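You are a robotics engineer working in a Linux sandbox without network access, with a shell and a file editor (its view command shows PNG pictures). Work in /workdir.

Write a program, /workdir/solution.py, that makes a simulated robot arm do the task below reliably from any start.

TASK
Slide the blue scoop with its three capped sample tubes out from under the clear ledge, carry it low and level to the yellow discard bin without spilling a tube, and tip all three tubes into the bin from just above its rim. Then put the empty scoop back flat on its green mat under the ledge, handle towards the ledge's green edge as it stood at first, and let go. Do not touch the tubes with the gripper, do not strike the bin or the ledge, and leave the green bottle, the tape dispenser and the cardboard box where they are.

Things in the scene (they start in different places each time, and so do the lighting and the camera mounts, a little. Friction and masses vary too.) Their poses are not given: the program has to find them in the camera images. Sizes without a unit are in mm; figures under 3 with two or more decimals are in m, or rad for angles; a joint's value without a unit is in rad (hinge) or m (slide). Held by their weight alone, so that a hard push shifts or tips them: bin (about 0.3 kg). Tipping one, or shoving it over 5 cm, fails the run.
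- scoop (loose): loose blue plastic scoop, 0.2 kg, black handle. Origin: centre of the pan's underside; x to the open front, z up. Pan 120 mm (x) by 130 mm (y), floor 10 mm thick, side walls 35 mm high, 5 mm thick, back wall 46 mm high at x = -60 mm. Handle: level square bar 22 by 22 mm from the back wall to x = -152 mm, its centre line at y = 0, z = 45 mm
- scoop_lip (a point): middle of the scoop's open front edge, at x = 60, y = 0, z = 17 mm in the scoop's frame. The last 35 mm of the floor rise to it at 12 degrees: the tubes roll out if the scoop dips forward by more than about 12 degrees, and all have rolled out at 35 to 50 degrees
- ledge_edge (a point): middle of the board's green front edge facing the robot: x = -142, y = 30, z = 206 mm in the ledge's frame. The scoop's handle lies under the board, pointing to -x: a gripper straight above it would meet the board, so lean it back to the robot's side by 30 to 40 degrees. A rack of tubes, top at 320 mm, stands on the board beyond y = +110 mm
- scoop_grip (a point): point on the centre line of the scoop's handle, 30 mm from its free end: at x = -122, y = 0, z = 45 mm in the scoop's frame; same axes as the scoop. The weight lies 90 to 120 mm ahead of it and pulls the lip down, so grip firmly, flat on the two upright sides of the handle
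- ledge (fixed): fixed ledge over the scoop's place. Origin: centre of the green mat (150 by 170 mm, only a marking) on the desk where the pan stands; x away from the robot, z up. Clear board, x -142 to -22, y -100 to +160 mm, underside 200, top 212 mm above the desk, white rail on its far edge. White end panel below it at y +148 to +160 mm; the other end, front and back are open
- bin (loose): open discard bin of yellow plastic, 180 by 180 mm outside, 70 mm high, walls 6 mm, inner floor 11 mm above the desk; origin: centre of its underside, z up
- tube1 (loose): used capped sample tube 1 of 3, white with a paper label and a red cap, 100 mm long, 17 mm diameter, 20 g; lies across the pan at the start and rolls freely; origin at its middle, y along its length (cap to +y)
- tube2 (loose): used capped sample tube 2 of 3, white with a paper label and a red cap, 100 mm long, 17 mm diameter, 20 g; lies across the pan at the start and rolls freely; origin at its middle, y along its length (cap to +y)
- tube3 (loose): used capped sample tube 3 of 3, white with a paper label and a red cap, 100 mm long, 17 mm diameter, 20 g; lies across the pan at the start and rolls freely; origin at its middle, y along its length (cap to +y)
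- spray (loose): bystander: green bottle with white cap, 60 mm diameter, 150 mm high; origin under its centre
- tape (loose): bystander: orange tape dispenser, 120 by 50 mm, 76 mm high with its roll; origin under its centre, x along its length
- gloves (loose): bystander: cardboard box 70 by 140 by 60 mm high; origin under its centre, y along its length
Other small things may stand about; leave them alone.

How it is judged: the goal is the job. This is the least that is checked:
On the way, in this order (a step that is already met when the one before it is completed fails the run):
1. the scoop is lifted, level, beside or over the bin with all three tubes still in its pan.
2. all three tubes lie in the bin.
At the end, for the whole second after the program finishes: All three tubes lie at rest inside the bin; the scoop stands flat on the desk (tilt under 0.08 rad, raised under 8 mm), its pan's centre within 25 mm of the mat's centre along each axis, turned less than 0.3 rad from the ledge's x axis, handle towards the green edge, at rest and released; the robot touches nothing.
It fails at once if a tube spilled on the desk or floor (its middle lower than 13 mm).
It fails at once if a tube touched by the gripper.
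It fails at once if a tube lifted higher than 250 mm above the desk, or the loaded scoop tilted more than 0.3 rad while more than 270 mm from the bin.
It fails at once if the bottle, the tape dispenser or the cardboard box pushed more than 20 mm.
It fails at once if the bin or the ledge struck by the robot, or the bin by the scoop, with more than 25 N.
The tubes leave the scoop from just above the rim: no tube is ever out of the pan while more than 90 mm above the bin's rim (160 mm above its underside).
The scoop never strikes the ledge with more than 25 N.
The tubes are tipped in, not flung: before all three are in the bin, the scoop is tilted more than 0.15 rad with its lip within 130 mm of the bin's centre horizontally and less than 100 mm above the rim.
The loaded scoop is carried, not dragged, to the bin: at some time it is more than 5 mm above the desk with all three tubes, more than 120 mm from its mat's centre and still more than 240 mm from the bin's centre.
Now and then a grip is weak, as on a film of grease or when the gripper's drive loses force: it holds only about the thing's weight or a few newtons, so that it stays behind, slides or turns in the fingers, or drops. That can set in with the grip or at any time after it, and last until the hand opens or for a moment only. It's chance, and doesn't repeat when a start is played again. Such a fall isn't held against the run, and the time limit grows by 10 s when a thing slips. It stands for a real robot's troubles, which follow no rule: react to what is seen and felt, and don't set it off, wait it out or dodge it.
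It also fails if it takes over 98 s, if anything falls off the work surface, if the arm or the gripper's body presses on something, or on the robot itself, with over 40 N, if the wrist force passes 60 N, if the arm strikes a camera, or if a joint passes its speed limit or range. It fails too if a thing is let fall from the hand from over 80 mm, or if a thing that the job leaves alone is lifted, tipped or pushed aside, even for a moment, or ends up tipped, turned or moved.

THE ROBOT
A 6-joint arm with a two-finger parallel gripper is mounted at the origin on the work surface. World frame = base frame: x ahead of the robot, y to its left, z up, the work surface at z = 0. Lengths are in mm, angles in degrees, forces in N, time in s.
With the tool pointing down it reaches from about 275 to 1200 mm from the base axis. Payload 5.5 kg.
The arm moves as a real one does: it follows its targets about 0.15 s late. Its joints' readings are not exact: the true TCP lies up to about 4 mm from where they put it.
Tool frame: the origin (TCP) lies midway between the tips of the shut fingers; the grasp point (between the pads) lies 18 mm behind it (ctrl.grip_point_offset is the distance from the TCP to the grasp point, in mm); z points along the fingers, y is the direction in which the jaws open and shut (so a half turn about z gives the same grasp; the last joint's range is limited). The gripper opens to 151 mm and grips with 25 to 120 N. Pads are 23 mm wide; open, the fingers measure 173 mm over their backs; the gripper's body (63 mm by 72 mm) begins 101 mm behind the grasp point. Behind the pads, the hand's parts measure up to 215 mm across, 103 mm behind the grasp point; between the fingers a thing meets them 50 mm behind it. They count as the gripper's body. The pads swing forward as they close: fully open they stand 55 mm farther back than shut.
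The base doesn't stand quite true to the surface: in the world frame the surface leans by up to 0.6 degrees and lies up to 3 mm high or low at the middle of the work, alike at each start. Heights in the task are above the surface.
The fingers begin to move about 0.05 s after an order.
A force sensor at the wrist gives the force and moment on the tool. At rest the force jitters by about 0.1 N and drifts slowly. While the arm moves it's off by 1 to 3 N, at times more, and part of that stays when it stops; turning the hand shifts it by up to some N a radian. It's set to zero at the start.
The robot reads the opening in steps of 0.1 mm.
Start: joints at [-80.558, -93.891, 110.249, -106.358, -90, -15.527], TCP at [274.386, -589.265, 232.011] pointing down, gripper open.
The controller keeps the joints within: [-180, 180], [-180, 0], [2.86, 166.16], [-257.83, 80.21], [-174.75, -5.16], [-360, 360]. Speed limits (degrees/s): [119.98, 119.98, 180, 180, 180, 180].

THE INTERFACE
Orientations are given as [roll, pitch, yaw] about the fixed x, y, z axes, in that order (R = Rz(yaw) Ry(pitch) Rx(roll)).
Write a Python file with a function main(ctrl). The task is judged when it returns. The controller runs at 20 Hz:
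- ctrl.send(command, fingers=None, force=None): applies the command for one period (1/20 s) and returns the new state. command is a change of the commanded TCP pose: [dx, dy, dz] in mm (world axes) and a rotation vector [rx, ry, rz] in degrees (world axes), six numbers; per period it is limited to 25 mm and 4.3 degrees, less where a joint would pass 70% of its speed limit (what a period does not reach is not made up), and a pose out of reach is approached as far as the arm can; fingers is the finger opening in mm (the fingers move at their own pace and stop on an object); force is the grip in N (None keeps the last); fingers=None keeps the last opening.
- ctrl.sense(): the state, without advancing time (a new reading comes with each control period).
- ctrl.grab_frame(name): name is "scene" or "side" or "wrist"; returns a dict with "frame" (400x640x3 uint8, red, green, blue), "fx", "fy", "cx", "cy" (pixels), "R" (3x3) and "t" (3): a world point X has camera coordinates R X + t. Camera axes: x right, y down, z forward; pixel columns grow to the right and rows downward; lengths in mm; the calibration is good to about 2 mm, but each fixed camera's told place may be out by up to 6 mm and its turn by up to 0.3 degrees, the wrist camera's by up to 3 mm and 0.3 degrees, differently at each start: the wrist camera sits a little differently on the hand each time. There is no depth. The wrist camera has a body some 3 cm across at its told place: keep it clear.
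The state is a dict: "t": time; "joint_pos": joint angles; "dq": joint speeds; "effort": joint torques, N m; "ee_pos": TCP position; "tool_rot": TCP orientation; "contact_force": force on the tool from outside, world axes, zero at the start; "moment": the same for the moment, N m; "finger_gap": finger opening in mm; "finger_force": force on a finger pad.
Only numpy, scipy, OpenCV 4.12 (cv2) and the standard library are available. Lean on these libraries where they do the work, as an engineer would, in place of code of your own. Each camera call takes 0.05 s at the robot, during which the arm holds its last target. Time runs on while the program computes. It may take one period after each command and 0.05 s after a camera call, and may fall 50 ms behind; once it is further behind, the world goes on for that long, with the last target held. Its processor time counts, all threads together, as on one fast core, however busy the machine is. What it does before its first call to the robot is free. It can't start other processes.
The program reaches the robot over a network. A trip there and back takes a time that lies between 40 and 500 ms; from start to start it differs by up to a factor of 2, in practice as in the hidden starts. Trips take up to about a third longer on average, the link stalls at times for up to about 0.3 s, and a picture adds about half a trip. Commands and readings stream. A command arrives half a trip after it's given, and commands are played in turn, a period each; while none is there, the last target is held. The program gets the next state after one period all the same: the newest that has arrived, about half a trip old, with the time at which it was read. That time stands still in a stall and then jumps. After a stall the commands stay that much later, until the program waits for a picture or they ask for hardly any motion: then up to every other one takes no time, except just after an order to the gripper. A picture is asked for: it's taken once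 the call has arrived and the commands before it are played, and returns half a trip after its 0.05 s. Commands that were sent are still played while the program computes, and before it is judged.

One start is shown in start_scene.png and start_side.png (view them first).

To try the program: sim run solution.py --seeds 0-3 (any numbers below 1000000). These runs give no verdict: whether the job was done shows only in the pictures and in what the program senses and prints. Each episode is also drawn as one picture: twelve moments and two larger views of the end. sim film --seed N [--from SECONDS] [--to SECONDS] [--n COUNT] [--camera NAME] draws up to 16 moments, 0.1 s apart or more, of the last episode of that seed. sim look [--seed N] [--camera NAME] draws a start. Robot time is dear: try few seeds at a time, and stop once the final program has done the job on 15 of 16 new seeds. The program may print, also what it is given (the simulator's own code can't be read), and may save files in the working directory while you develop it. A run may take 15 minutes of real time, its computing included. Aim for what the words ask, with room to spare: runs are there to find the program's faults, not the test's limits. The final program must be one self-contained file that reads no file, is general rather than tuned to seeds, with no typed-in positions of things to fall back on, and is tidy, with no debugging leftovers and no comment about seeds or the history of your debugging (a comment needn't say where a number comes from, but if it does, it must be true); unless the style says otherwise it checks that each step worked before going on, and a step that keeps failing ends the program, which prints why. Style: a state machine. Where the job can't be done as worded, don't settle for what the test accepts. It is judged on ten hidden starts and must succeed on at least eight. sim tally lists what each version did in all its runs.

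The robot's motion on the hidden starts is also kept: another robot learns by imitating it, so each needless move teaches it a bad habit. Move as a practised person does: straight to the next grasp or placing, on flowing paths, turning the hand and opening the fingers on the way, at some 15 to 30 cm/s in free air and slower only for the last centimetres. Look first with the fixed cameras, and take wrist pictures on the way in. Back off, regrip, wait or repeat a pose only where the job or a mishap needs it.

View /workdir/start_scene.png

View /workdir/start_side.png

```bash
cd /workdir; ls -la; sim --help; sim run --help; sim look --help; sim film --help; nproc; python3 -c "import cv2,scipy,numpy;print(cv2.__version__,scipy.__version__,numpy.__version__)"
```

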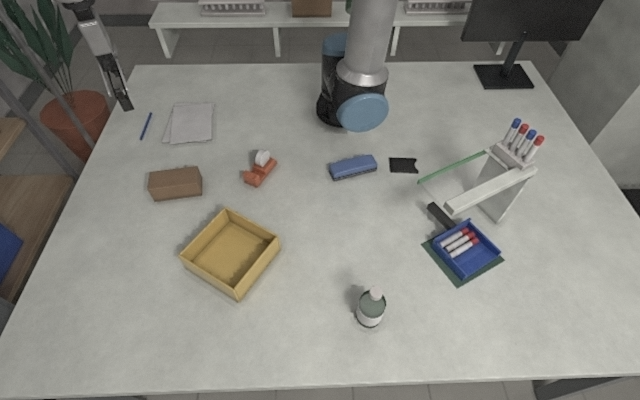

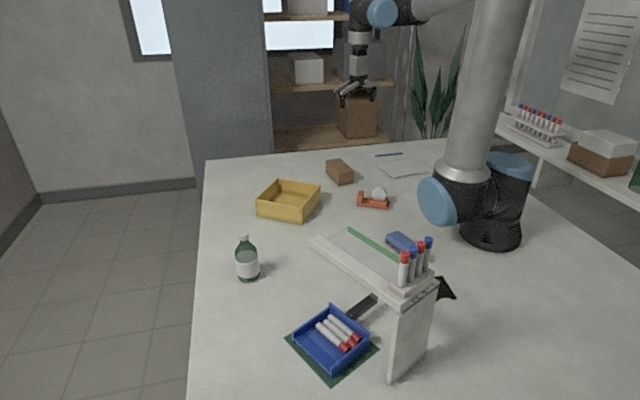

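```text
total 668
drwxr-xr-x  3 agent agent   4096 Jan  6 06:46 .
drwxr-xr-x 23 root  root    4096 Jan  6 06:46 ..
drwxr-xr-x  2 agent agent   4096 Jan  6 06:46 pics
-rw-r--r--  1 agent agent 315815 Jan  1  1970 start_scene.png
-rw-r--r--  1 agent agent 351433 Jan  1  1970 start_side.png
usage: sim [-h] {run,look,film,tally} ...

positional arguments:
  {run,look,film,tally}

options:
  -h, --help            show this help message and exit
usage: sim run [-h] [--seeds SEEDS] [--film] program

positional arguments:
  program

options:
  -h, --help     show this help message and exit
  --seeds SEEDS
  --film
usage: sim look [-h] [--seed SEED] [--camera CAMERA]

options:
  -h, --help       show this help message and exit
  --seed SEED
  --camera CAMERA
usage: sim film [-h] [--seed SEED] [--from START] [--to STOP] [--n N]
                [--camera CAMERA]

options:
  -h, --help       show this help message and exit
  --seed SEED
  --from START
  --to STOP
  --n N
  --camera CAMERA
4
4.12.0 1.16.1 2.3.5
```

```bash
cd /workdir; for s in 0 1 2 3 4 5; do sim look --seed $s; done; sim look --seed 0 --camera wrist; ls -la pics; sim tally
```

```text
picture: /workdir/pics/look_1.png
picture: /workdir/pics/look_2.png
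picture: /workdir/pics/look_3.png
picture: /workdir/pics/look_4.png
picture: /workdir/pics/look_5.png
picture: /workdir/pics/look_6.png
picture: /workdir/pics/look_7.png
total 2208
drwxr-xr-x 2 agent agent   4096 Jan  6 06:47 .
drwxr-xr-x 3 agent agent   4096 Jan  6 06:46 ..
-rw-r--r-- 1 agent agent 311877 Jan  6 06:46 look_1.png
-rw-r--r-- 1 agent agent 321241 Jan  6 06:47 look_2.png
-rw-r--r-- 1 agent agent 318632 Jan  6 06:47 look_3.png
-rw-r--r-- 1 agent agent 318950 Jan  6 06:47 look_4.png
-rw-r--r-- 1 agent agent 317557 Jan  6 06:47 look_5.png
-rw-r--r-- 1 agent agent 319507 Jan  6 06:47 look_6.png
-rw-r--r-- 1 agent agent 330945 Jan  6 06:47 look_7.png
no runs yet
```

```bash
cd /workdir; python3 -c "
import cv2,numpy as np
im=[cv2.imread(f'pics/look_{i}.png') for i in range(1,7)]
print(im[0].shape)
cv2.imwrite('m.png',np.vstack([np.hstack(im[i:i+2]) for i in (0,2,4)]))"
cat > cap.py <<'E'
import pickle,time,os,numpy as np
def main(ctrl):
    s=ctrl.sense(); print(s, ctrl.grip_point_offset, [a for a in dir(ctrl) if not a.startswith('_')])
    d={}
    for n in ('scene','side','wrist'):
        d[n]=ctrl.grab_frame(n); print(n,ctrl.sense()['t'],{k:v for k,v in d[n].items() if k!='frame'})
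    d['s']=s
    os.makedirs('data',exist_ok=True)
    k=len([f for f in os.listdir('data') if f.startswith('cap')])
    pickle.dump(d,open(f'data/cap{k}_{os.getpid()}_{int(time.time()*1000)%100000}.pkl','wb'))
E
sim run cap.py --seeds 0-1; ls data
```

View /workdir/m.png

View /workdir/pics/look_7.png

```text
(400, 640, 3)
seed 0: ran (2.23 s)
  peaks (forces smoothed over 0.04 s; joint_speed as a share of its limit): {'wrist_N': 0.05, 'joint_speed': 0.0}
  printed:
    {'t': 0.0, 'joint_pos': array([ -80.55920028,  -93.89132341,  110.2510868 , -106.35765914,
            -90.00011603,  -15.53062139]), 'dq': array([ 0.0363057 , -0.01410571, -0.10151768,  0.0057571 , -0.0728401 ,
            0.02296855]), 'effort': array([ 3.01457046e-02, -4.03257331e+01, -4.72561733e+01, -4.55511185e+00,
            2.52261393e-02,  1.77983596e-03]), 'ee_pos': array([ 274.36790468, -589.24271316,  231.98810726]), 'tool_rot': array([-1.79999548e+02,  2.05848522e-03, -6.50285789e+01]), 'contact_force': array([0., 0., 0.]), 'moment': array([-2.87080981e-05, -4.03932112e-04,  2.44342735e-04]), 'finger_force': 0.0, 'finger_gap': 150.818} 18.0 ['MotionError', 'grab_frame', 'grip_point_offset', 'send', 'sense']
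    scene 0.2083 {'fx': 355.13709079213953, 'fy': 355.13709079213953, 'cx': 322.824633246776, 'cy': 204.17095068266883, 'R': array([[ 0.02002344,  0.99976659,  0.00811396],
           [ 0.81044978, -0.01147836, -0.58569566],
           [-0.58546581,  0.01830359, -0.81049045]]), 't': array([  82.40919077, -354.13192396, 1346.61242547])}
    side 0.5417 {'fx': 377.985998125664, 'fy': 377.985998125664, 'cx': 327.20017427948835, 'cy': 197.96506475351072, 'R': array([[-0.97682986,  0.21283334,  0.02248101],
           [ 0.08465276,  0.48071575, -0.87278077],
           [-0.19656383, -0.85065524, -0.48759443]]), 't': array([ 552.53493035,  122.78805607, 1224.72203855])}
    wrist 0.8167 {'fx': 429.65933257943266, 'fy': 429.65933257943266, 'cx': 317.9308591071138, 'cy': 196.59263577497606, 'R': array([[-9.06934808e-01, -4.21270607e-01,  5.74667874e-04],
           [-3.92329409e-01,  8.45123904e-01,  3.63102219e-01],
           [-1.53449958e-01,  3.29084582e-01, -9.31749134e-01]]), 't': array([ 12.94226155, 533.4920362 , 697.03982078])}
seed 1: ran (2.14 s)
  peaks (forces smoothed over 0.04 s; joint_speed as a share of its limit): {'wrist_N': 0.05, 'joint_speed': 0.0}
  printed:
    {'t': 0.0, 'joint_pos': array([ -80.55758616,  -93.88984415,  110.24883577, -106.35926582,
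            -89.99966006,  -15.52635195]), 'dq': array([-0.00726769,  0.0166105 , -0.09222423,  0.02935914,  0.04841106,
            0.07794816]), 'effort': array([ 3.11225737e-02, -4.03316402e+01, -4.72539437e+01, -4.55444286e+00,
            3.02040464e-02,  4.17289791e-03]), 'ee_pos': array([ 274.39331117, -589.26854471,  232.0015422 ]), 'tool_rot': array([-1.79999746e+02, -3.55191936e-04, -6.50312342e+01]), 'contact_force': array([0., 0., 0.]), 'moment': array([0.0046818 , 0.00312102, 0.00176415]), 'finger_force': 0.0, 'finger_gap': 150.818} 18.0 ['MotionError', 'grab_frame', 'grip_point_offset', 'send', 'sense']
    scene 0.2083 {'fx': 355.13709079213953, 'fy': 355.13709079213953, 'cx': 322.824633246776, 'cy': 204.17095068266883, 'R': array([[ 0.07537912,  0.99711231,  0.00922142],
           [ 0.79461331, -0.05447868, -0.60466665],
           [-0.60241819,  0.0529067 , -0.79642527]]), 't': array([  43.10599129, -351.6567594 , 1328.3445785 ])}
    side 0.4667 {'fx': 377.985998125664, 'fy': 377.985998125664, 'cx': 327.20017427948835, 'cy': 197.96506475351072, 'R': array([[-0.97125851,  0.23752461, -0.01545886],
           [ 0.13070092,  0.47791416, -0.86862842],
           [-0.19893262, -0.84568323, -0.49522287]]), 't': array([ 549.59361252,   92.65518508, 1246.69283544])}
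    wrist 0.7333 {'fx': 429.65933257943266, 'fy': 429.65933257943266, 'cx': 317.9308591071138, 'cy': 196.59263577497606, 'R': array([[-9.06934854e-01, -4.21270507e-01,  5.74441562e-04],
           [-3.92329397e-01,  8.45123928e-01,  3.63102177e-01],
           [-1.53449713e-01,  3.29084650e-01, -9.31749150e-01]]), 't': array([ 12.94076486, 533.49173747, 697.04045928])}
2 run
cap0_1205_37104.pkl
cap1_1203_37179.pkl
```

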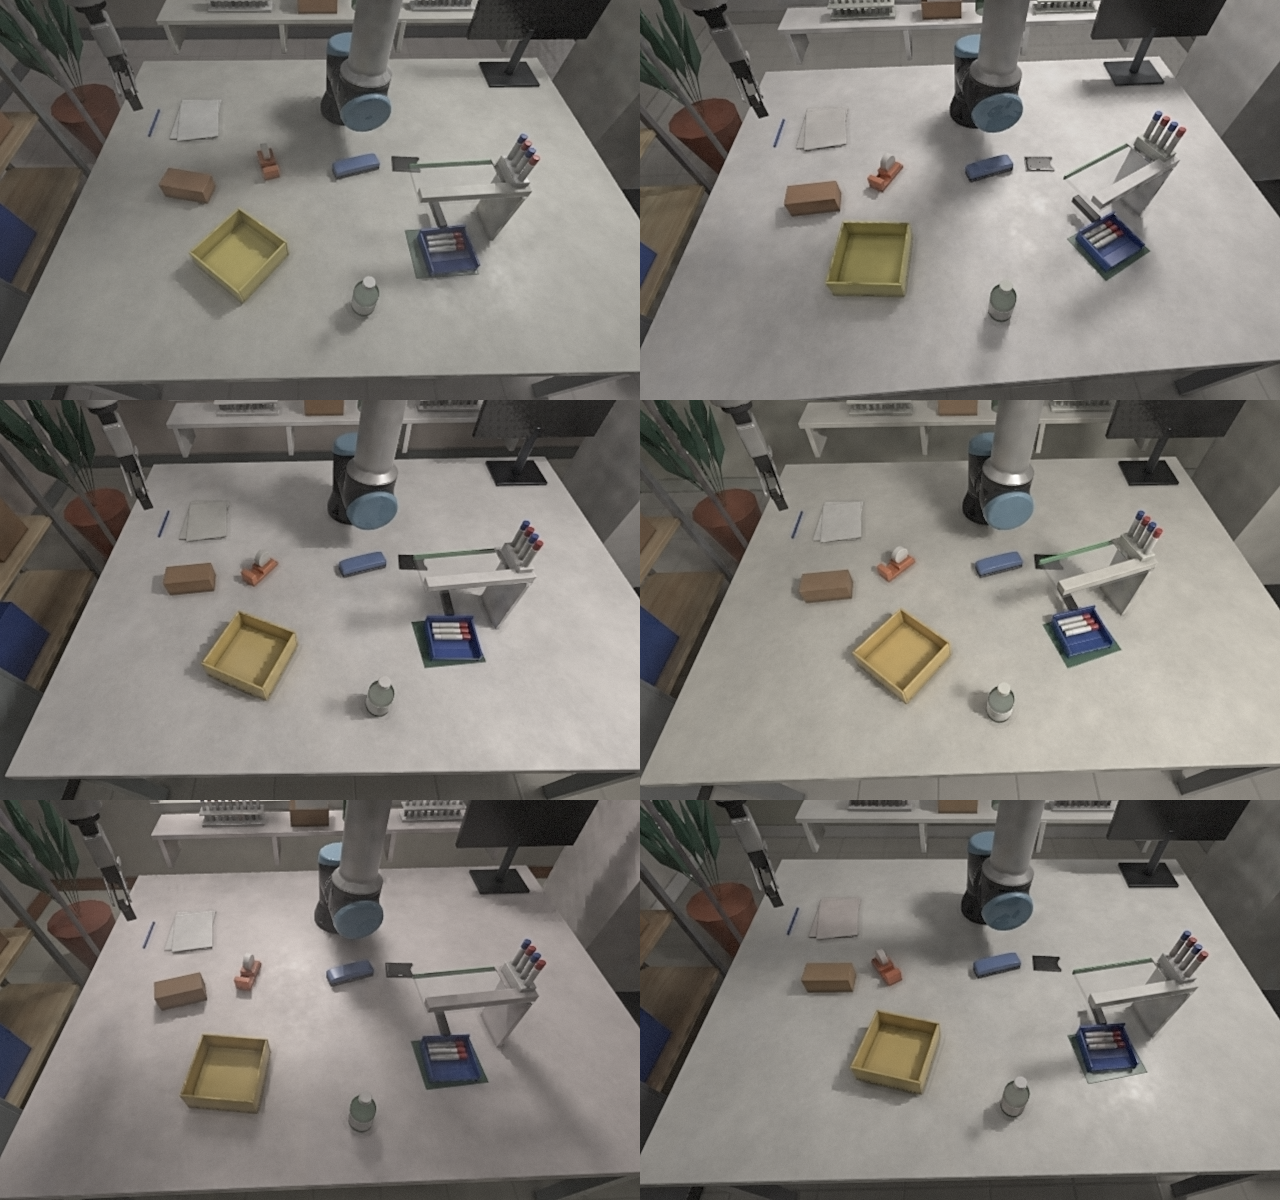

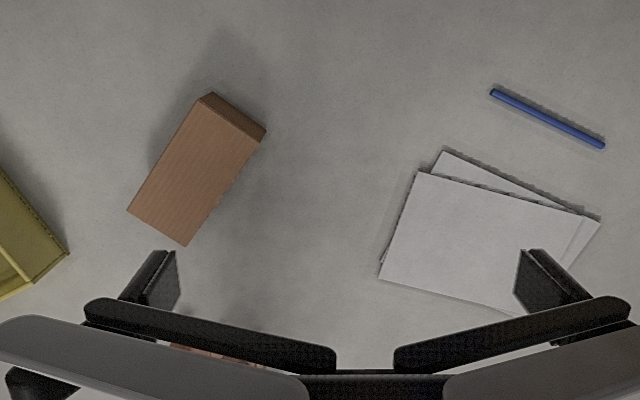

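```bash
cd /workdir; rm data/*; cat > cap.py <<'E'
import pickle,time,os,numpy as np
def main(ctrl):
    d={}
    for n in ('scene','side'):
        d[n]=ctrl.grab_frame(n)
    f=f'data/tmp_{time.time_ns()}_{int(abs(d["scene"]["t"][0])*1000)}.pkl'
    pickle.dump(d,open(f,'wb')); print(f, ctrl.sense()['t'])
E
sim run cap.py --seeds 0-15 > cap.log; python3 - <<'E'
import re,os
t=open('cap.log').read()
for s,f,tt in re.findall(r'seed (\d+):.*?(data/\S+) (\S+)',t,re.S):
    os.rename(f,f'data/start{s}.pkl'); print(s,tt)
E
python3 - <<'E'
import pickle,cv2,numpy as np
D=[pickle.load(open(f'data/start{s}.pkl','rb')) for s in range(16)]
def ortho(c,z=0):
    xs=np.arange(1000,100,-2.);ys=np.arange(700,-700,-2.)
    X,Y=np.meshgrid(xs,ys,indexing='ij');P=np.stack([X,Y,X*0+z],-1)@c['R'].T+c['t']
    return cv2.remap(c['frame'],(c['fx']*P[...,0]/P[...,2]+c['cx']).astype('f4'),(c['fy']*P[...,1]/P[...,2]+c['cy']).astype('f4'),1)
ims=[]
for d in D:
    o=ortho(d['scene']).copy()
    for x in range(200,1000,100): cv2.line(o,(0,(1000-x)//2),(700,(1000-x)//2),(255,255,0) if x==500 else (90,90,90),1)
    for y in range(-600,700,100): cv2.line(o,((700-y)//2,0),((700-y)//2,450),(255,255,0) if y==0 else (90,90,90),1)
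    ims.append(o[:,80:620,::-1])
cv2.imwrite('m.png',np.vstack([np.hstack(ims[i:i+3]) for i in (6,9,12)]))
cv2.imwrite('m2.png',np.vstack([np.hstack([d['side']['frame'][100:,150:550,::-1] for d in D[i:i+4]]) for i in (0,4,8,12)]))
for n in('scene','side'): print([(-d[n]['R'].T@d[n]['t']).round() for d in D[:4]])
E
```

View /workdir/m.png

View /workdir/m2.png

```text
0 0.5417
1 0.4667
2 0.4833
3 0.5083
4 0.6083
5 0.775
6 0.4
7 0.65
8 0.4917
9 0.4667
10 0.6333
11 0.5333
12 0.6083
13 0.45
14 0.5083
15 0.4583
[array([1074., -111.,  883.]), array([1076., -132.,  845.]), array([1093., -105.,  869.]), array([1092., -120.,  870.])]
[array([770., 865., 692.]), array([770., 879., 706.]), array([766., 883., 728.]), array([750., 889., 693.])]
```

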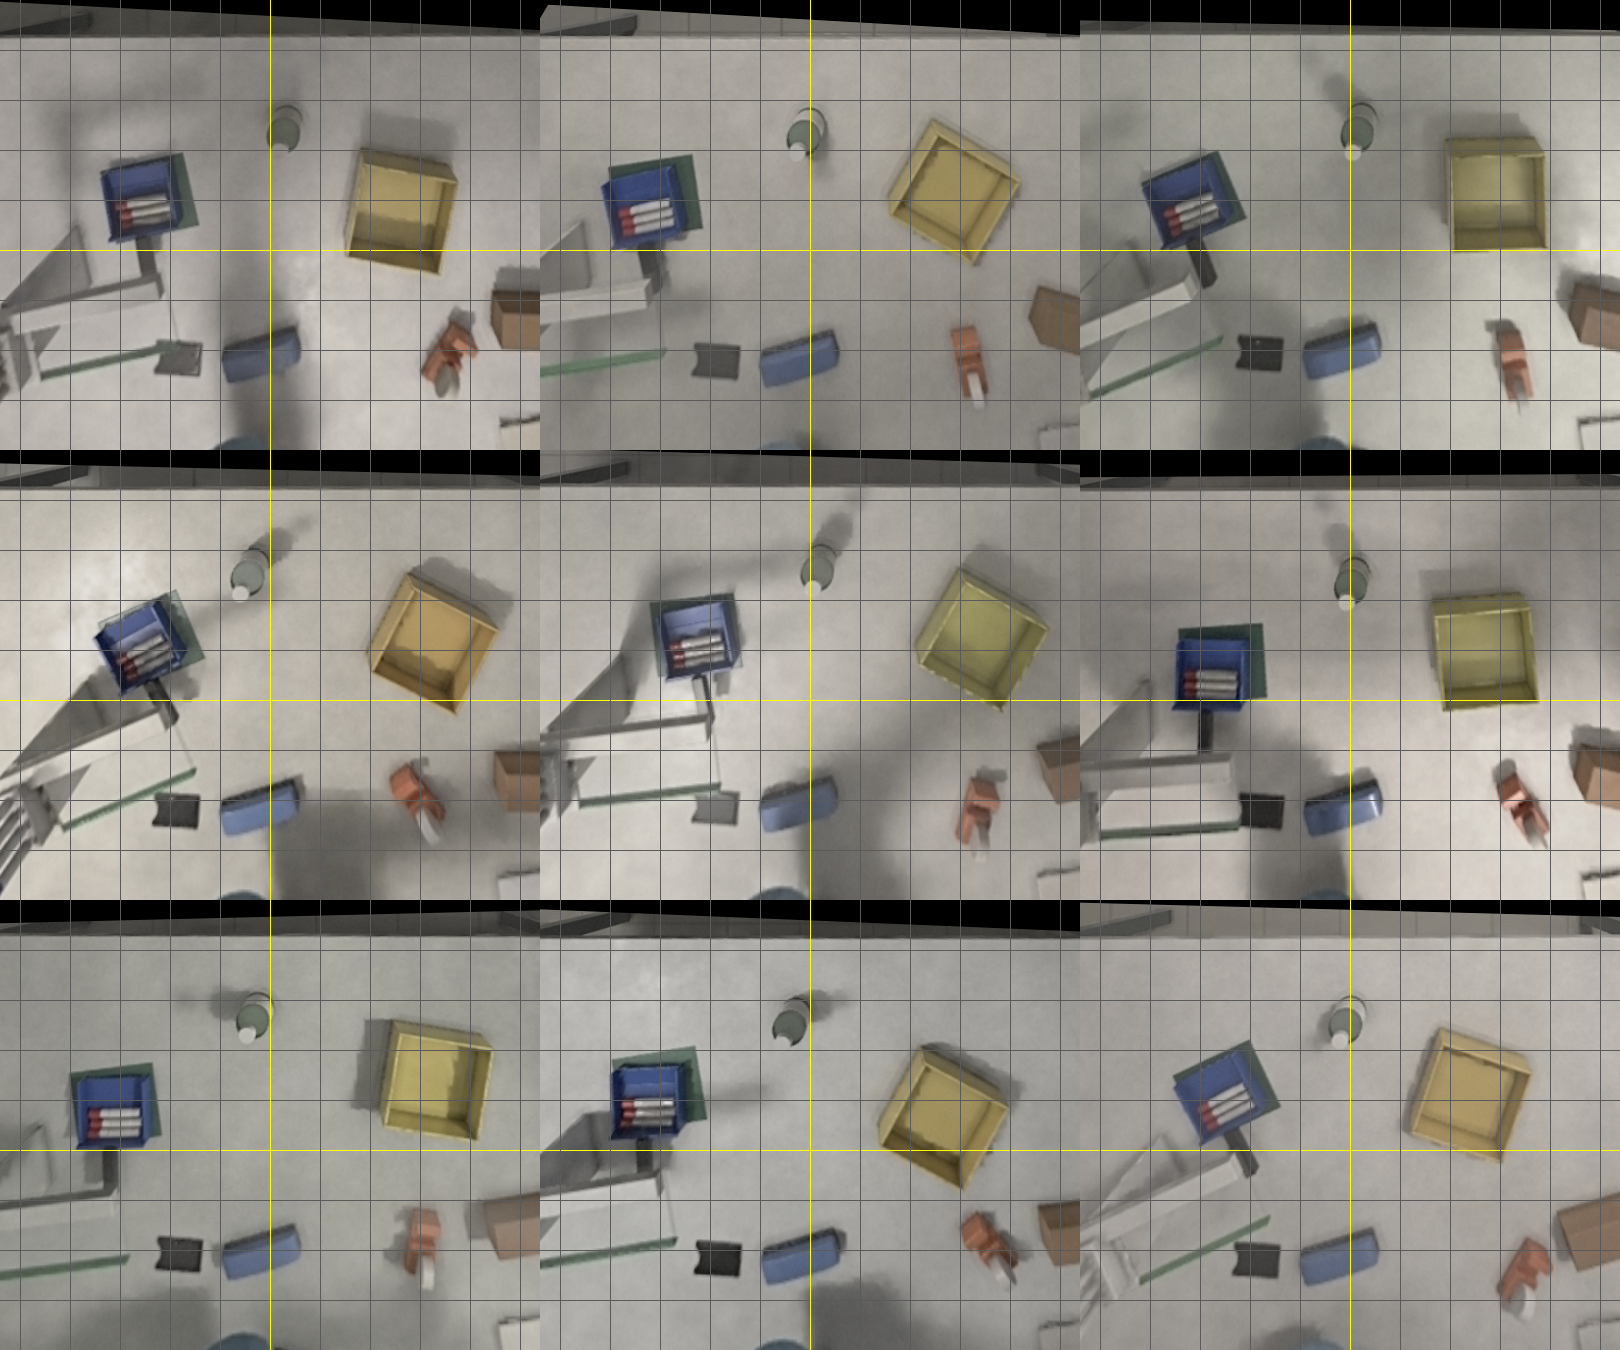

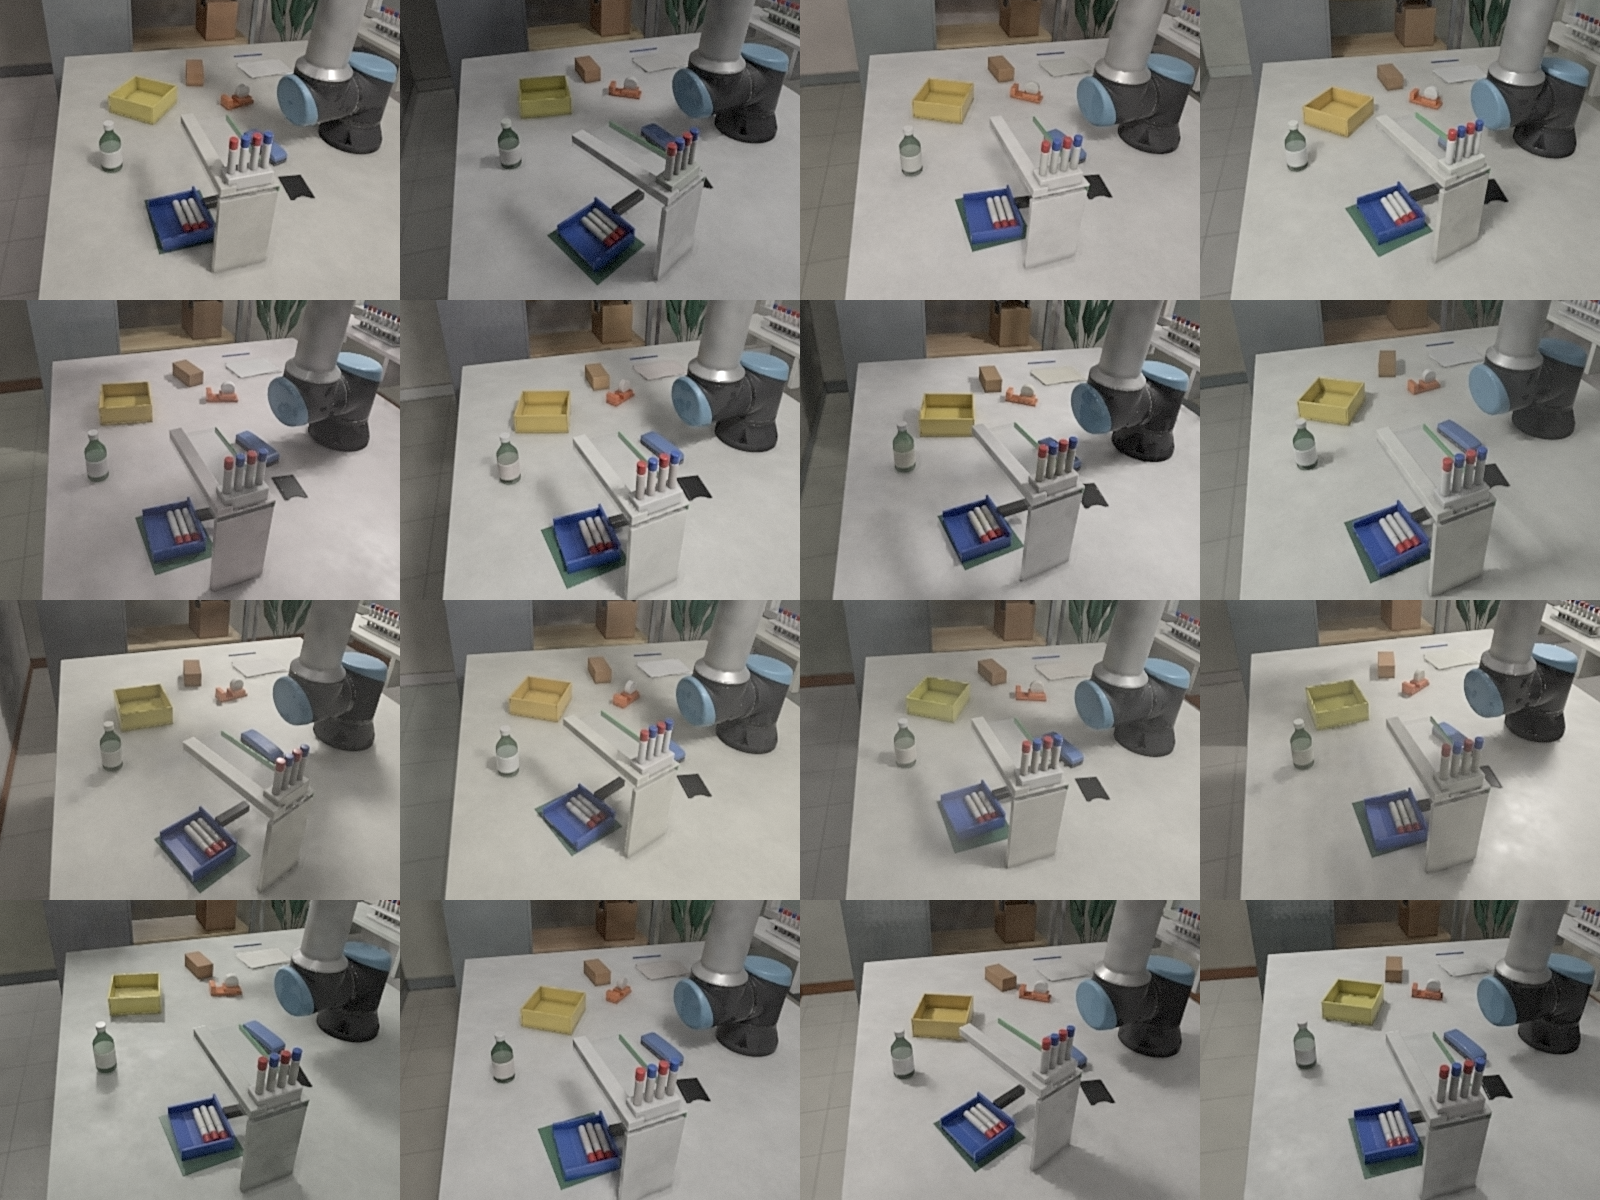

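```bash
cd /workdir; python3 - <<'E'
import pickle,cv2,numpy as np
D=[pickle.load(open(f'data/start{s}.pkl','rb')) for s in range(16)]
ims=[cv2.resize(D[s]['scene']['frame'][110:300,380:570,::-1],None,fx=2.8,fy=2.8,interpolation=cv2.INTER_CUBIC) for s in (0,1,5,8,10,11)]
cv2.imwrite('m.png',np.vstack([np.hstack(ims[i:i+3]) for i in (0,3)]))
ims=[]
for d in D:
    f=cv2.GaussianBlur(d['scene']['frame'].astype('f4'),(0,0),.7)
    f/=np.median(f[150:350,150:500].reshape(-1,3),0)/150
    r,g,b=f.transpose(2,0,1); s=r+g+b+30
    o=np.dstack([(b-np.maximum(r,g))/s*1500,(g-np.maximum(r,b))/s*5000,(np.minimum(r,g)-b)/s*1500]).clip(0,255).astype('u1')
    ims.append(o[100:350,160:570])
cv2.imwrite('m2.png',np.vstack([np.hstack(ims[i:i+4]) for i in (0,4,8,12)]))
E
```

View /workdir/m.png

View /workdir/m2.png

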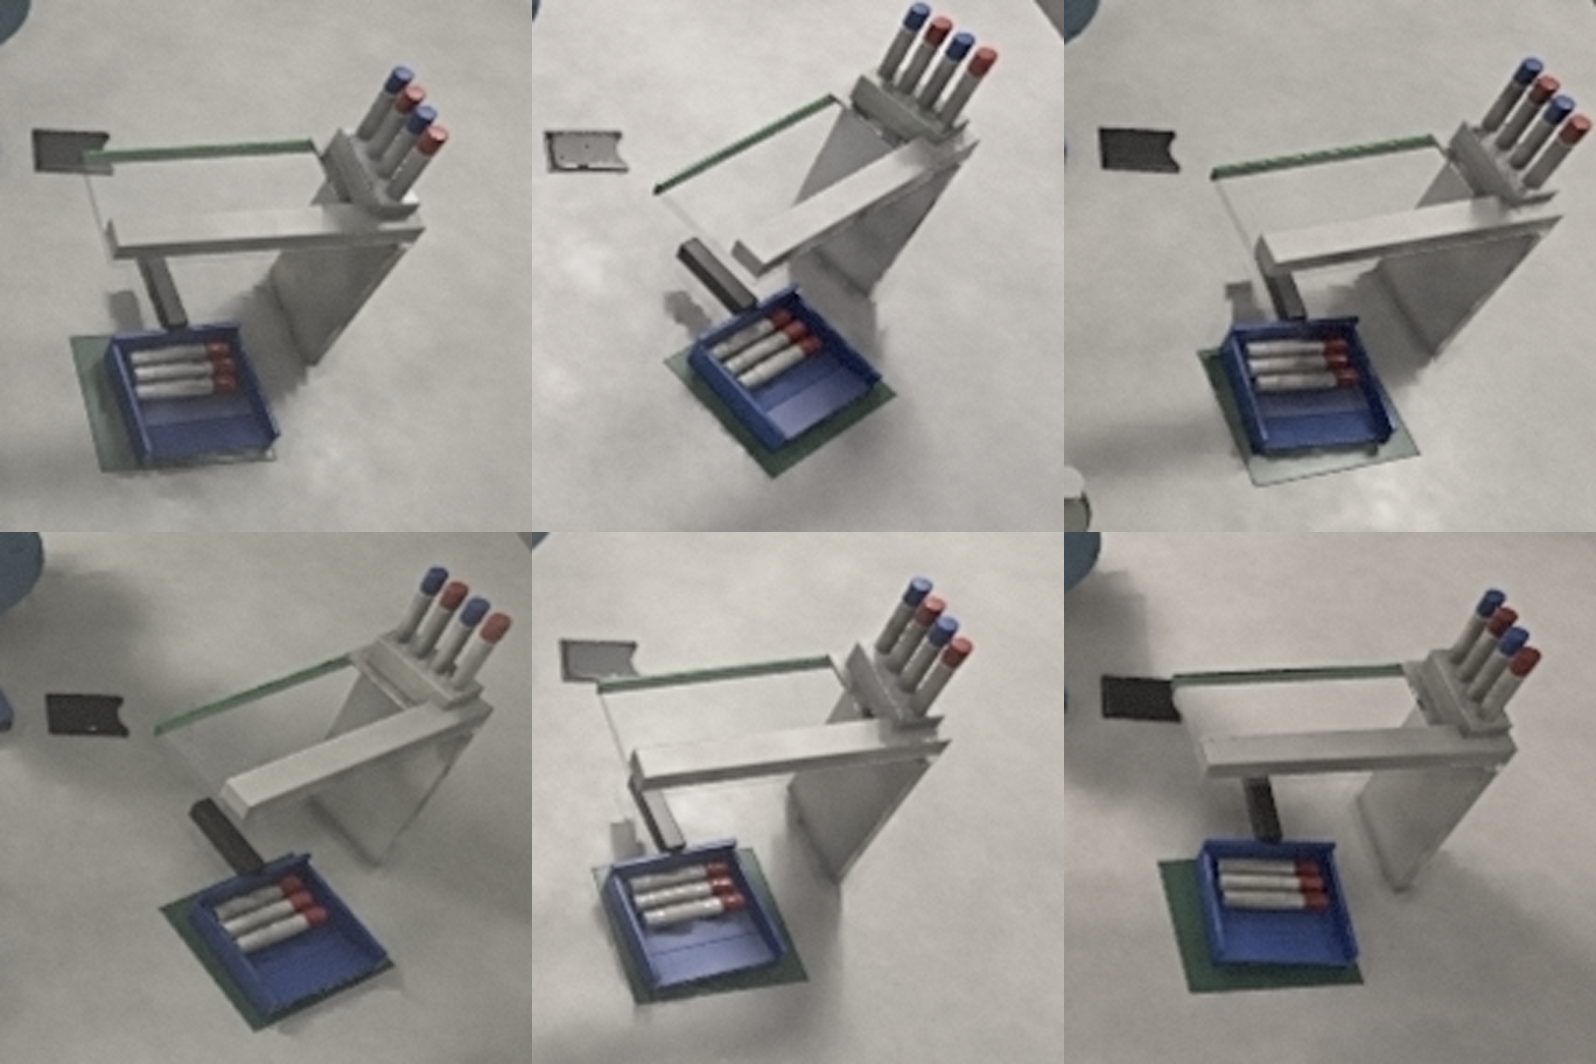

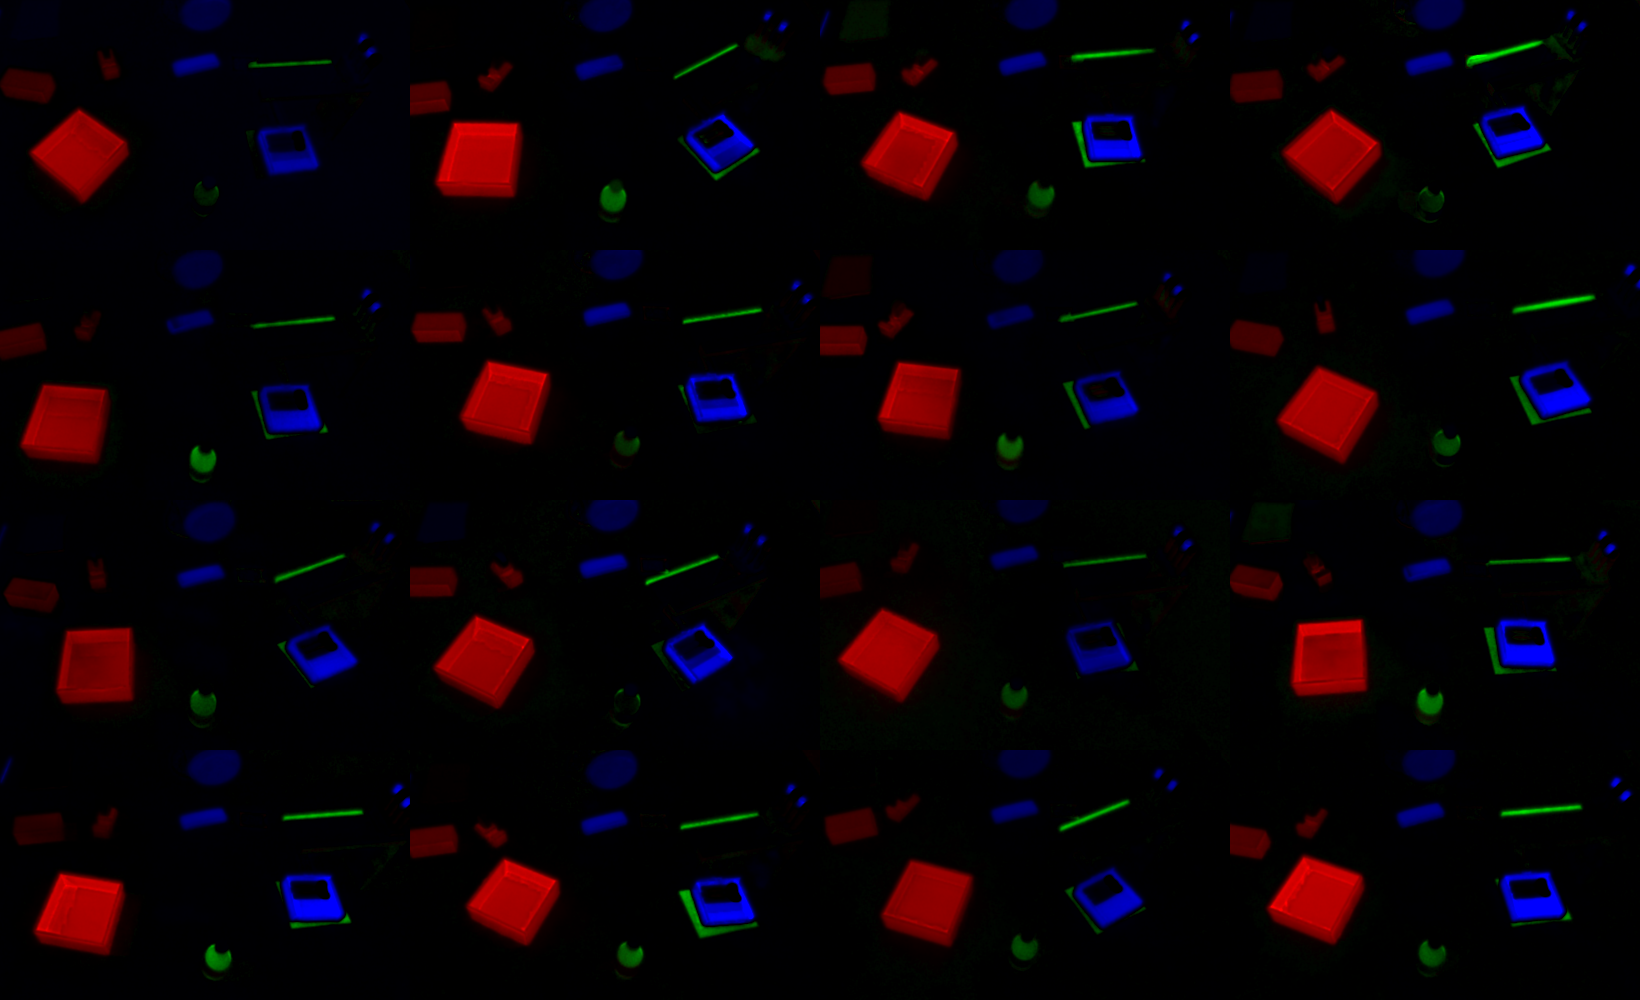

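```bash
cd /workdir; cat > per.py <<'E'
import itertools
import cv2
import numpy as np
from scipy.optimize import least_squares
from scipy.spatial.transform import Rotation as Rot
cv2.setNumThreads(1)

def corners(xs, ys, zs):
    return np.array(list(itertools.product(xs, ys, zs)), float)

PAN = np.vstack([corners((-60, 60), (-65, 65), (0, 35)), corners((-60, -55), (-65, 65), (46,))])
BIN = corners((-90, 90), (-90, 90), (0, 70))

def frame(x, y, yaw, z=0.0):
    T = np.eye(4)
    T[:3, :3] = Rot.from_euler("z", yaw).as_matrix()
    T[:3, 3] = x, y, z
    return T

def apply(T, p):
    return np.asarray(p, float) @ T[:3, :3].T + T[:3, 3]

class View:
    def __init__(self, shot):
        self.R, self.t = np.array(shot["R"]), np.array(shot["t"])
        self.f = np.array([shot["fx"], shot["fy"]])
        self.c = np.array([shot["cx"], shot["cy"]])
        self.eye = -self.R.T @ self.t
        rgb = cv2.GaussianBlur(shot["frame"].astype(np.float32), (0, 0), 0.7)
        s = rgb[::4, ::4].reshape(-1, 3)
        s = s[(np.ptp(s, axis=1) < 0.2 * s.mean(1)) & (s.mean(1) > np.median(s))]
        rgb *= 160 / np.median(s, axis=0)
        r, g, b = cv2.split(rgb)
        total = r + g + b + 30
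        self.grey = total / 3 - 10
        self.blue = (b - np.maximum(r, g)) / total
        self.green = (g - np.maximum(r, b)) / total
        self.yellow = (np.minimum(r, g) - b - np.maximum(r - g, 0) / 2) / total
        self.red = (r - np.maximum(g, b)) / total

    def project(self, p):
        q = np.asarray(p, float) @ self.R.T + self.t
        return q[..., :2] / q[..., 2:] * self.f + self.c

    def on_plane(self, px, z):
        d = (np.asarray(px, float) - self.c) / self.f
        d = np.concatenate([d, np.ones_like(d[..., :1])], -1) @ self.R
        return self.eye + d * (z - self.eye[2]) / d[..., 2:]

def blobs(score, level, min_area):
    n, lab, stats, _ = cv2.connectedComponentsWithStats((score > level).astype(np.uint8))
    out = []
    for i in np.argsort(-stats[:, 4]):
        if i and stats[i, 4] >= min_area:
            x, y, w, h, _ = stats[i]
            out.append(np.argwhere(lab[y:y + h, x:x + w] == i)[:, ::-1] + (x, y))
    return out

def outline(px, n=80):
    hull = cv2.convexHull(px.astype(np.float32))[:, 0]
    hull = np.vstack([hull, hull[:1]])
    s = np.r_[0, np.cumsum(np.linalg.norm(np.diff(hull, axis=0), axis=1))]
    u = np.linspace(0, s[-1], n, endpoint=False)
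    return np.c_[np.interp(u, s, hull[:, 0]), np.interp(u, s, hull[:, 1])]

def outside(px, model_px):
    hull = model_px[cv2.convexHull(model_px.astype(np.float32), returnPoints=False)[:, 0]]
    e = np.roll(hull, -1, 0) - hull
    n = np.c_[e[:, 1], -e[:, 0]] / np.linalg.norm(e, axis=1, keepdims=True)
    return (px @ n.T - (hull * n).sum(1)).max(1)

def fit(model, sightings, guess):
    def res(p):
        w = apply(frame(p[0], p[1], p[2] / 100), model)
        return np.concatenate([outside(o, v.project(w)) - p[3] for v, o in sightings] + [[p[3]]])
    r = least_squares(res, [guess[0], guess[1], guess[2] * 100, 0], loss="soft_l1", f_scale=0.7, ftol=1e-3, max_nfev=25)
    return np.array([r.x[0], r.x[1], r.x[2] / 100]), np.abs(r.fun).mean(), r.x[3]

def find_ledge(v):
    best = None
    for px in blobs(v.green, 0.012, 60):
        s = v.green[px[:, 1], px[:, 0]]
        px = px[s > 0.35 * np.percentile(s, 70)]
        p = v.on_plane(px, 208)[:, :2]
        c = p.mean(0)
        along = np.linalg.svd(p - c, full_matrices=False)[2][0]
        ahead = np.array([along[1], -along[0]])
        if ahead @ c < 0: ahead, along = -ahead, -along
        a = (p - c) @ along
        err = abs(np.ptp(a) - 260) + 10 * max(0, ((p - c) @ ahead).std() - 5)
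        if best is None or err < best[0]:
            o = c + along * ((a.min() + a.max()) / 2 - 30) + ahead * 142
            best = err, np.array([*o, np.arctan2(ahead[1], ahead[0])]), np.ptp(a), ((p - c) @ ahead).std()
    return best

def blob_at(v, score, level, point, min_area=150):
    u = v.project(point)
    px = min(blobs(score, level, min_area), key=lambda px: np.linalg.norm(px.mean(0) - u))
    s = score[px[:, 1], px[:, 0]]
    return px[s > 0.35 * np.median(s)]
E
cat > t1.py <<'E'
import pickle,time
from per import *
np.set_printoptions(precision=1,suppress=True,linewidth=200)
ims=[]
for s in range(16):
    d=pickle.load(open(f'data/start{s}.pkl','rb')); t=time.process_time()
    A,B=View(d['scene']),View(d['side'])
    e,L,ln,wd=find_ledge(A)
    S=[(v,outline(blob_at(v,v.blue,.025,[L[0],L[1],20]))) for v in (A,B)]
    f=[fit(PAN,x,L) for x in (S[:1],S[1:],S)]
    rel=lambda p:np.r_[apply(np.linalg.inv(frame(*L)),[p[0],p[1],0])[:2],np.degrees(p[2]-L[2])]
    px=blobs(A.yellow,.06,500)[0]; c=A.on_plane(px.mean(0),35)
    Sb=[(v,outline(blob_at(v,v.yellow,.05,c))) for v in (A,B)]
    g=min([fit(BIN,Sb,[c[0],c[1],y]) for y in (0,.52,1.05)],key=lambda r:r[1])
    ga=fit(BIN,Sb[:1],g[0]);gb=fit(BIN,Sb[1:],g[0])
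    print(s,L*[1,1,57.3],'%.0f %.1f'%(ln,wd),*[f'{rel(p)} {r:.2f} {o:.1f}' for p,r,o in f],'|',g[0]*[1,1,57.3],'%.2f %.1f'%g[1:],(ga[0]-gb[0])*[1,1,57.3],'%.2f'%(time.process_time()-t))
    row=[]
    for v,n,(vv,o) in zip((A,B),('scene','side'),S):
        im=cv2.resize(d[n]['frame'][...,::-1],None,fx=3,fy=3,interpolation=cv2.INTER_CUBIC)
        def dr(T,m,col,hull=True):
            p=((v.project(apply(T,m))+.5)*3-.5).astype('f4'); cv2.polylines(im,[(cv2.convexHull(p)*16).astype('i4')],True,col,1,cv2.LINE_AA,4)
        dr(frame(*f[2][0]),PAN,(0,255,255));dr(frame(*f[2][0]),corners((-152,-60),(-11,11),(34,56)),(0,255,255));dr(frame(*L),corners((-75,75),(-85,85),(0,)),(0,0,255));dr(frame(*L),corners((-142,-22),(148,160),(0,200)),(0,0,255))
        u=(v.project([L[0]-40,L[1]+20,30])*3).astype(int)
        im=cv2.copyMakeBorder(im,200,200,200,200,0)
        row.append(im[u[1]+30:u[1]+370,u[0]:u[0]+400])
    ims.append(np.hstack(row))
cv2.imwrite('m.png',np.vstack([np.hstack(ims[i:i+2]) for i in (0,2,6,10)]))
E
python3 t1.py
```

View /workdir/m.png

```text
0 [604.5 210.3   2.8] 214 4.0 [ 5.7 36.2  3.5] 0.25 0.3 [13.1 42.1  3.4] 0.52 -0.2 [ 9.7 38.3  3.4] 1.17 0.1 | [ 618.1 -313.9   51.1] 1.06 -1.1 [ -7.2 -15.4  -1.3] 0.07
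1 [619.1 293.2  27.8] 215 3.3 [-6.1 20.  -1.5] 0.41 -0.1 [-7.8 28.3 -1.2] 0.49 -0.6 [-7.5 25.  -2. ] 1.01 -0.3 | [ 617.7 -323.5   -4.8] 0.82 -0.9 [ 5.7 -8.3  0.5] 0.06
2 [594.  209.2   6.2] 212 5.6 [-4.4 38.  -7.3] 0.41 -0.4 [ 8.9 44.6 -6.6] 0.53 -0.3 [ 4.1 39.2 -7.4] 1.72 0.0 | [ 639.4 -297.6   65.2] 1.27 -1.4 [-11.3 -14.   -2.5] 0.06
3 [590.2 200.2  17.8] 222 6.7 [-12.3  26.9  -4.7] 0.40 -0.3 [-12.4  31.5  -4.3] 0.39 -0.4 [-12.6  29.5  -4.6] 0.60 -0.3 | [ 633.5 -266.7   50. ] 0.70 -1.5 [ 1.5  3.2 -0.3] 0.05
4 [625.9 239.8   5.4] 213 4.1 [ 0.1 19.9 -4.5] 0.40 -0.4 [ 8.9 22.6 -4.3] 0.68 -0.6 [ 5.1 20.6 -3.4] 1.12 -0.5 | [ 649.8 -330.7   -9.3] 1.59 -2.7 [-11.8 -17.9   0.8] 0.06
5 [625.8 272.6  10.6] 214 4.0 [-12.2  18.3  -6.7] 0.40 -0.2 [-8.1 25.1 -7.3] 0.50 -0.2 [-10.3  21.9  -7.3] 0.96 -0.0 | [ 622.  -274.9   75. ] 0.93 -1.4 [ -2.  -14.2   0.3] 0.06
6 [612.7 216.2  12.6] 214 4.2 [ 8.7 31.2 -2.8] 0.51 -0.2 [ 8.5 35.7 -2.1] 0.62 -0.4 [ 8.1 33.3 -2.1] 0.72 -0.0 | [ 598.9 -252.5  -11. ] 1.05 -2.0 [  0.7 -11.6   0.6] 0.06
7 [612.4 287.    8.9] 219 6.0 [-6.2 34.3  3.6] 0.41 0.1 [-2.9 36.   4.7] 0.39 0.1 [-4.5 35.   4.3] 0.61 0.1 | [ 640.9 -275.2   59.6] 0.89 -1.1 [-8.4 -5.5 -1.2] 0.05
8 [-490.9  -88.9  -96.6] 262 6.4 [-91.3  60.3   1.6] 0.66 -2.2 [223.8 259.6 -37. ] 6.32 13.3 [ 35.  359.8  96. ] 6.47 28.8 | [ 633.6 -281.7   92.3] 1.21 -1.6 [13.2  1.9  1.9] 0.06
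9 [631.6 215.2  23.2] 218 4.4 [ 3.3 35.9  5.5] 0.42 0.2 [11.8 42.8  6.3] 0.44 -0.6 [ 7.3 38.2  6.9] 1.35 -0.1 | [ 635.6 -308.5  -27.1] 1.52 -2.5 [-13.6 -20.6  -3.2] 0.06
10 [637.7 205.6   7.1] 210 2.9 [-1.4 13.3  4.1] 0.43 0.3 [-5.6 19.   4.5] 0.59 -0.2 [-4.1 16.   4. ] 0.94 0.1 | [ 641.4 -325.9  -30.3] 0.78 -1.2 [ -0.5 -11.3  -1.6] 0.05
11 [580.5 230.2   4.1] 216 3.8 [-9.7 37.4 -5.3] 0.24 -0.1 [-0.5 41.5 -5.3] 0.57 0.1 [-4.1 38.4 -4.8] 1.21 0.0 | [ 622.9 -257.4    5.1] 0.79 -0.8 [-7.  -5.5  1. ] 0.06
12 [600.1 285.    7.5] 212 5.0 [-6.7 17.5 -4.4] 0.38 -0.3 [-11.5  25.5  -4.8] 0.49 -0.2 [-10.3  22.9  -5.1] 1.11 -0.1 | [ 659.1 -316.7   -9.2] 0.52 -0.9 [-1.3 -6.3 -0.9] 0.06
13 [629.3 278.2   9.9] 215 4.7 [-11.5  37.6  -7.8] 0.39 -0.3 [-12.2  40.3  -6.9] 0.43 -0.2 [-12.1  39.2  -7.2] 0.54 -0.2 | [ 589.5 -255.5   61.4] 0.45 -0.9 [ 0.8 -1.9 -2. ] 0.06
14 [631.5 225.   25.5] 219 4.7 [ 1.7 25.8  2.5] 0.35 0.2 [ 3.2 24.9  2.6] 0.36 -0.4 [ 2.5 25.   2.6] 0.41 -0.1 | [ 633.7 -234.3   71.9] 1.13 -2.1 [-7.2 -2.8 -1.5] 0.05
15 [619.4 272.9   4.4] 215 5.6 [-2.6 14.3 -2.5] 0.39 -0.0 [-5.6 23.2 -2. ] 0.57 -0.3 [-5.  19.5 -1.8] 1.09 0.1 | [ 599.8 -283.9   65.5] 0.92 -0.7 [  4.6 -11.5  -2. ] 0.05
```

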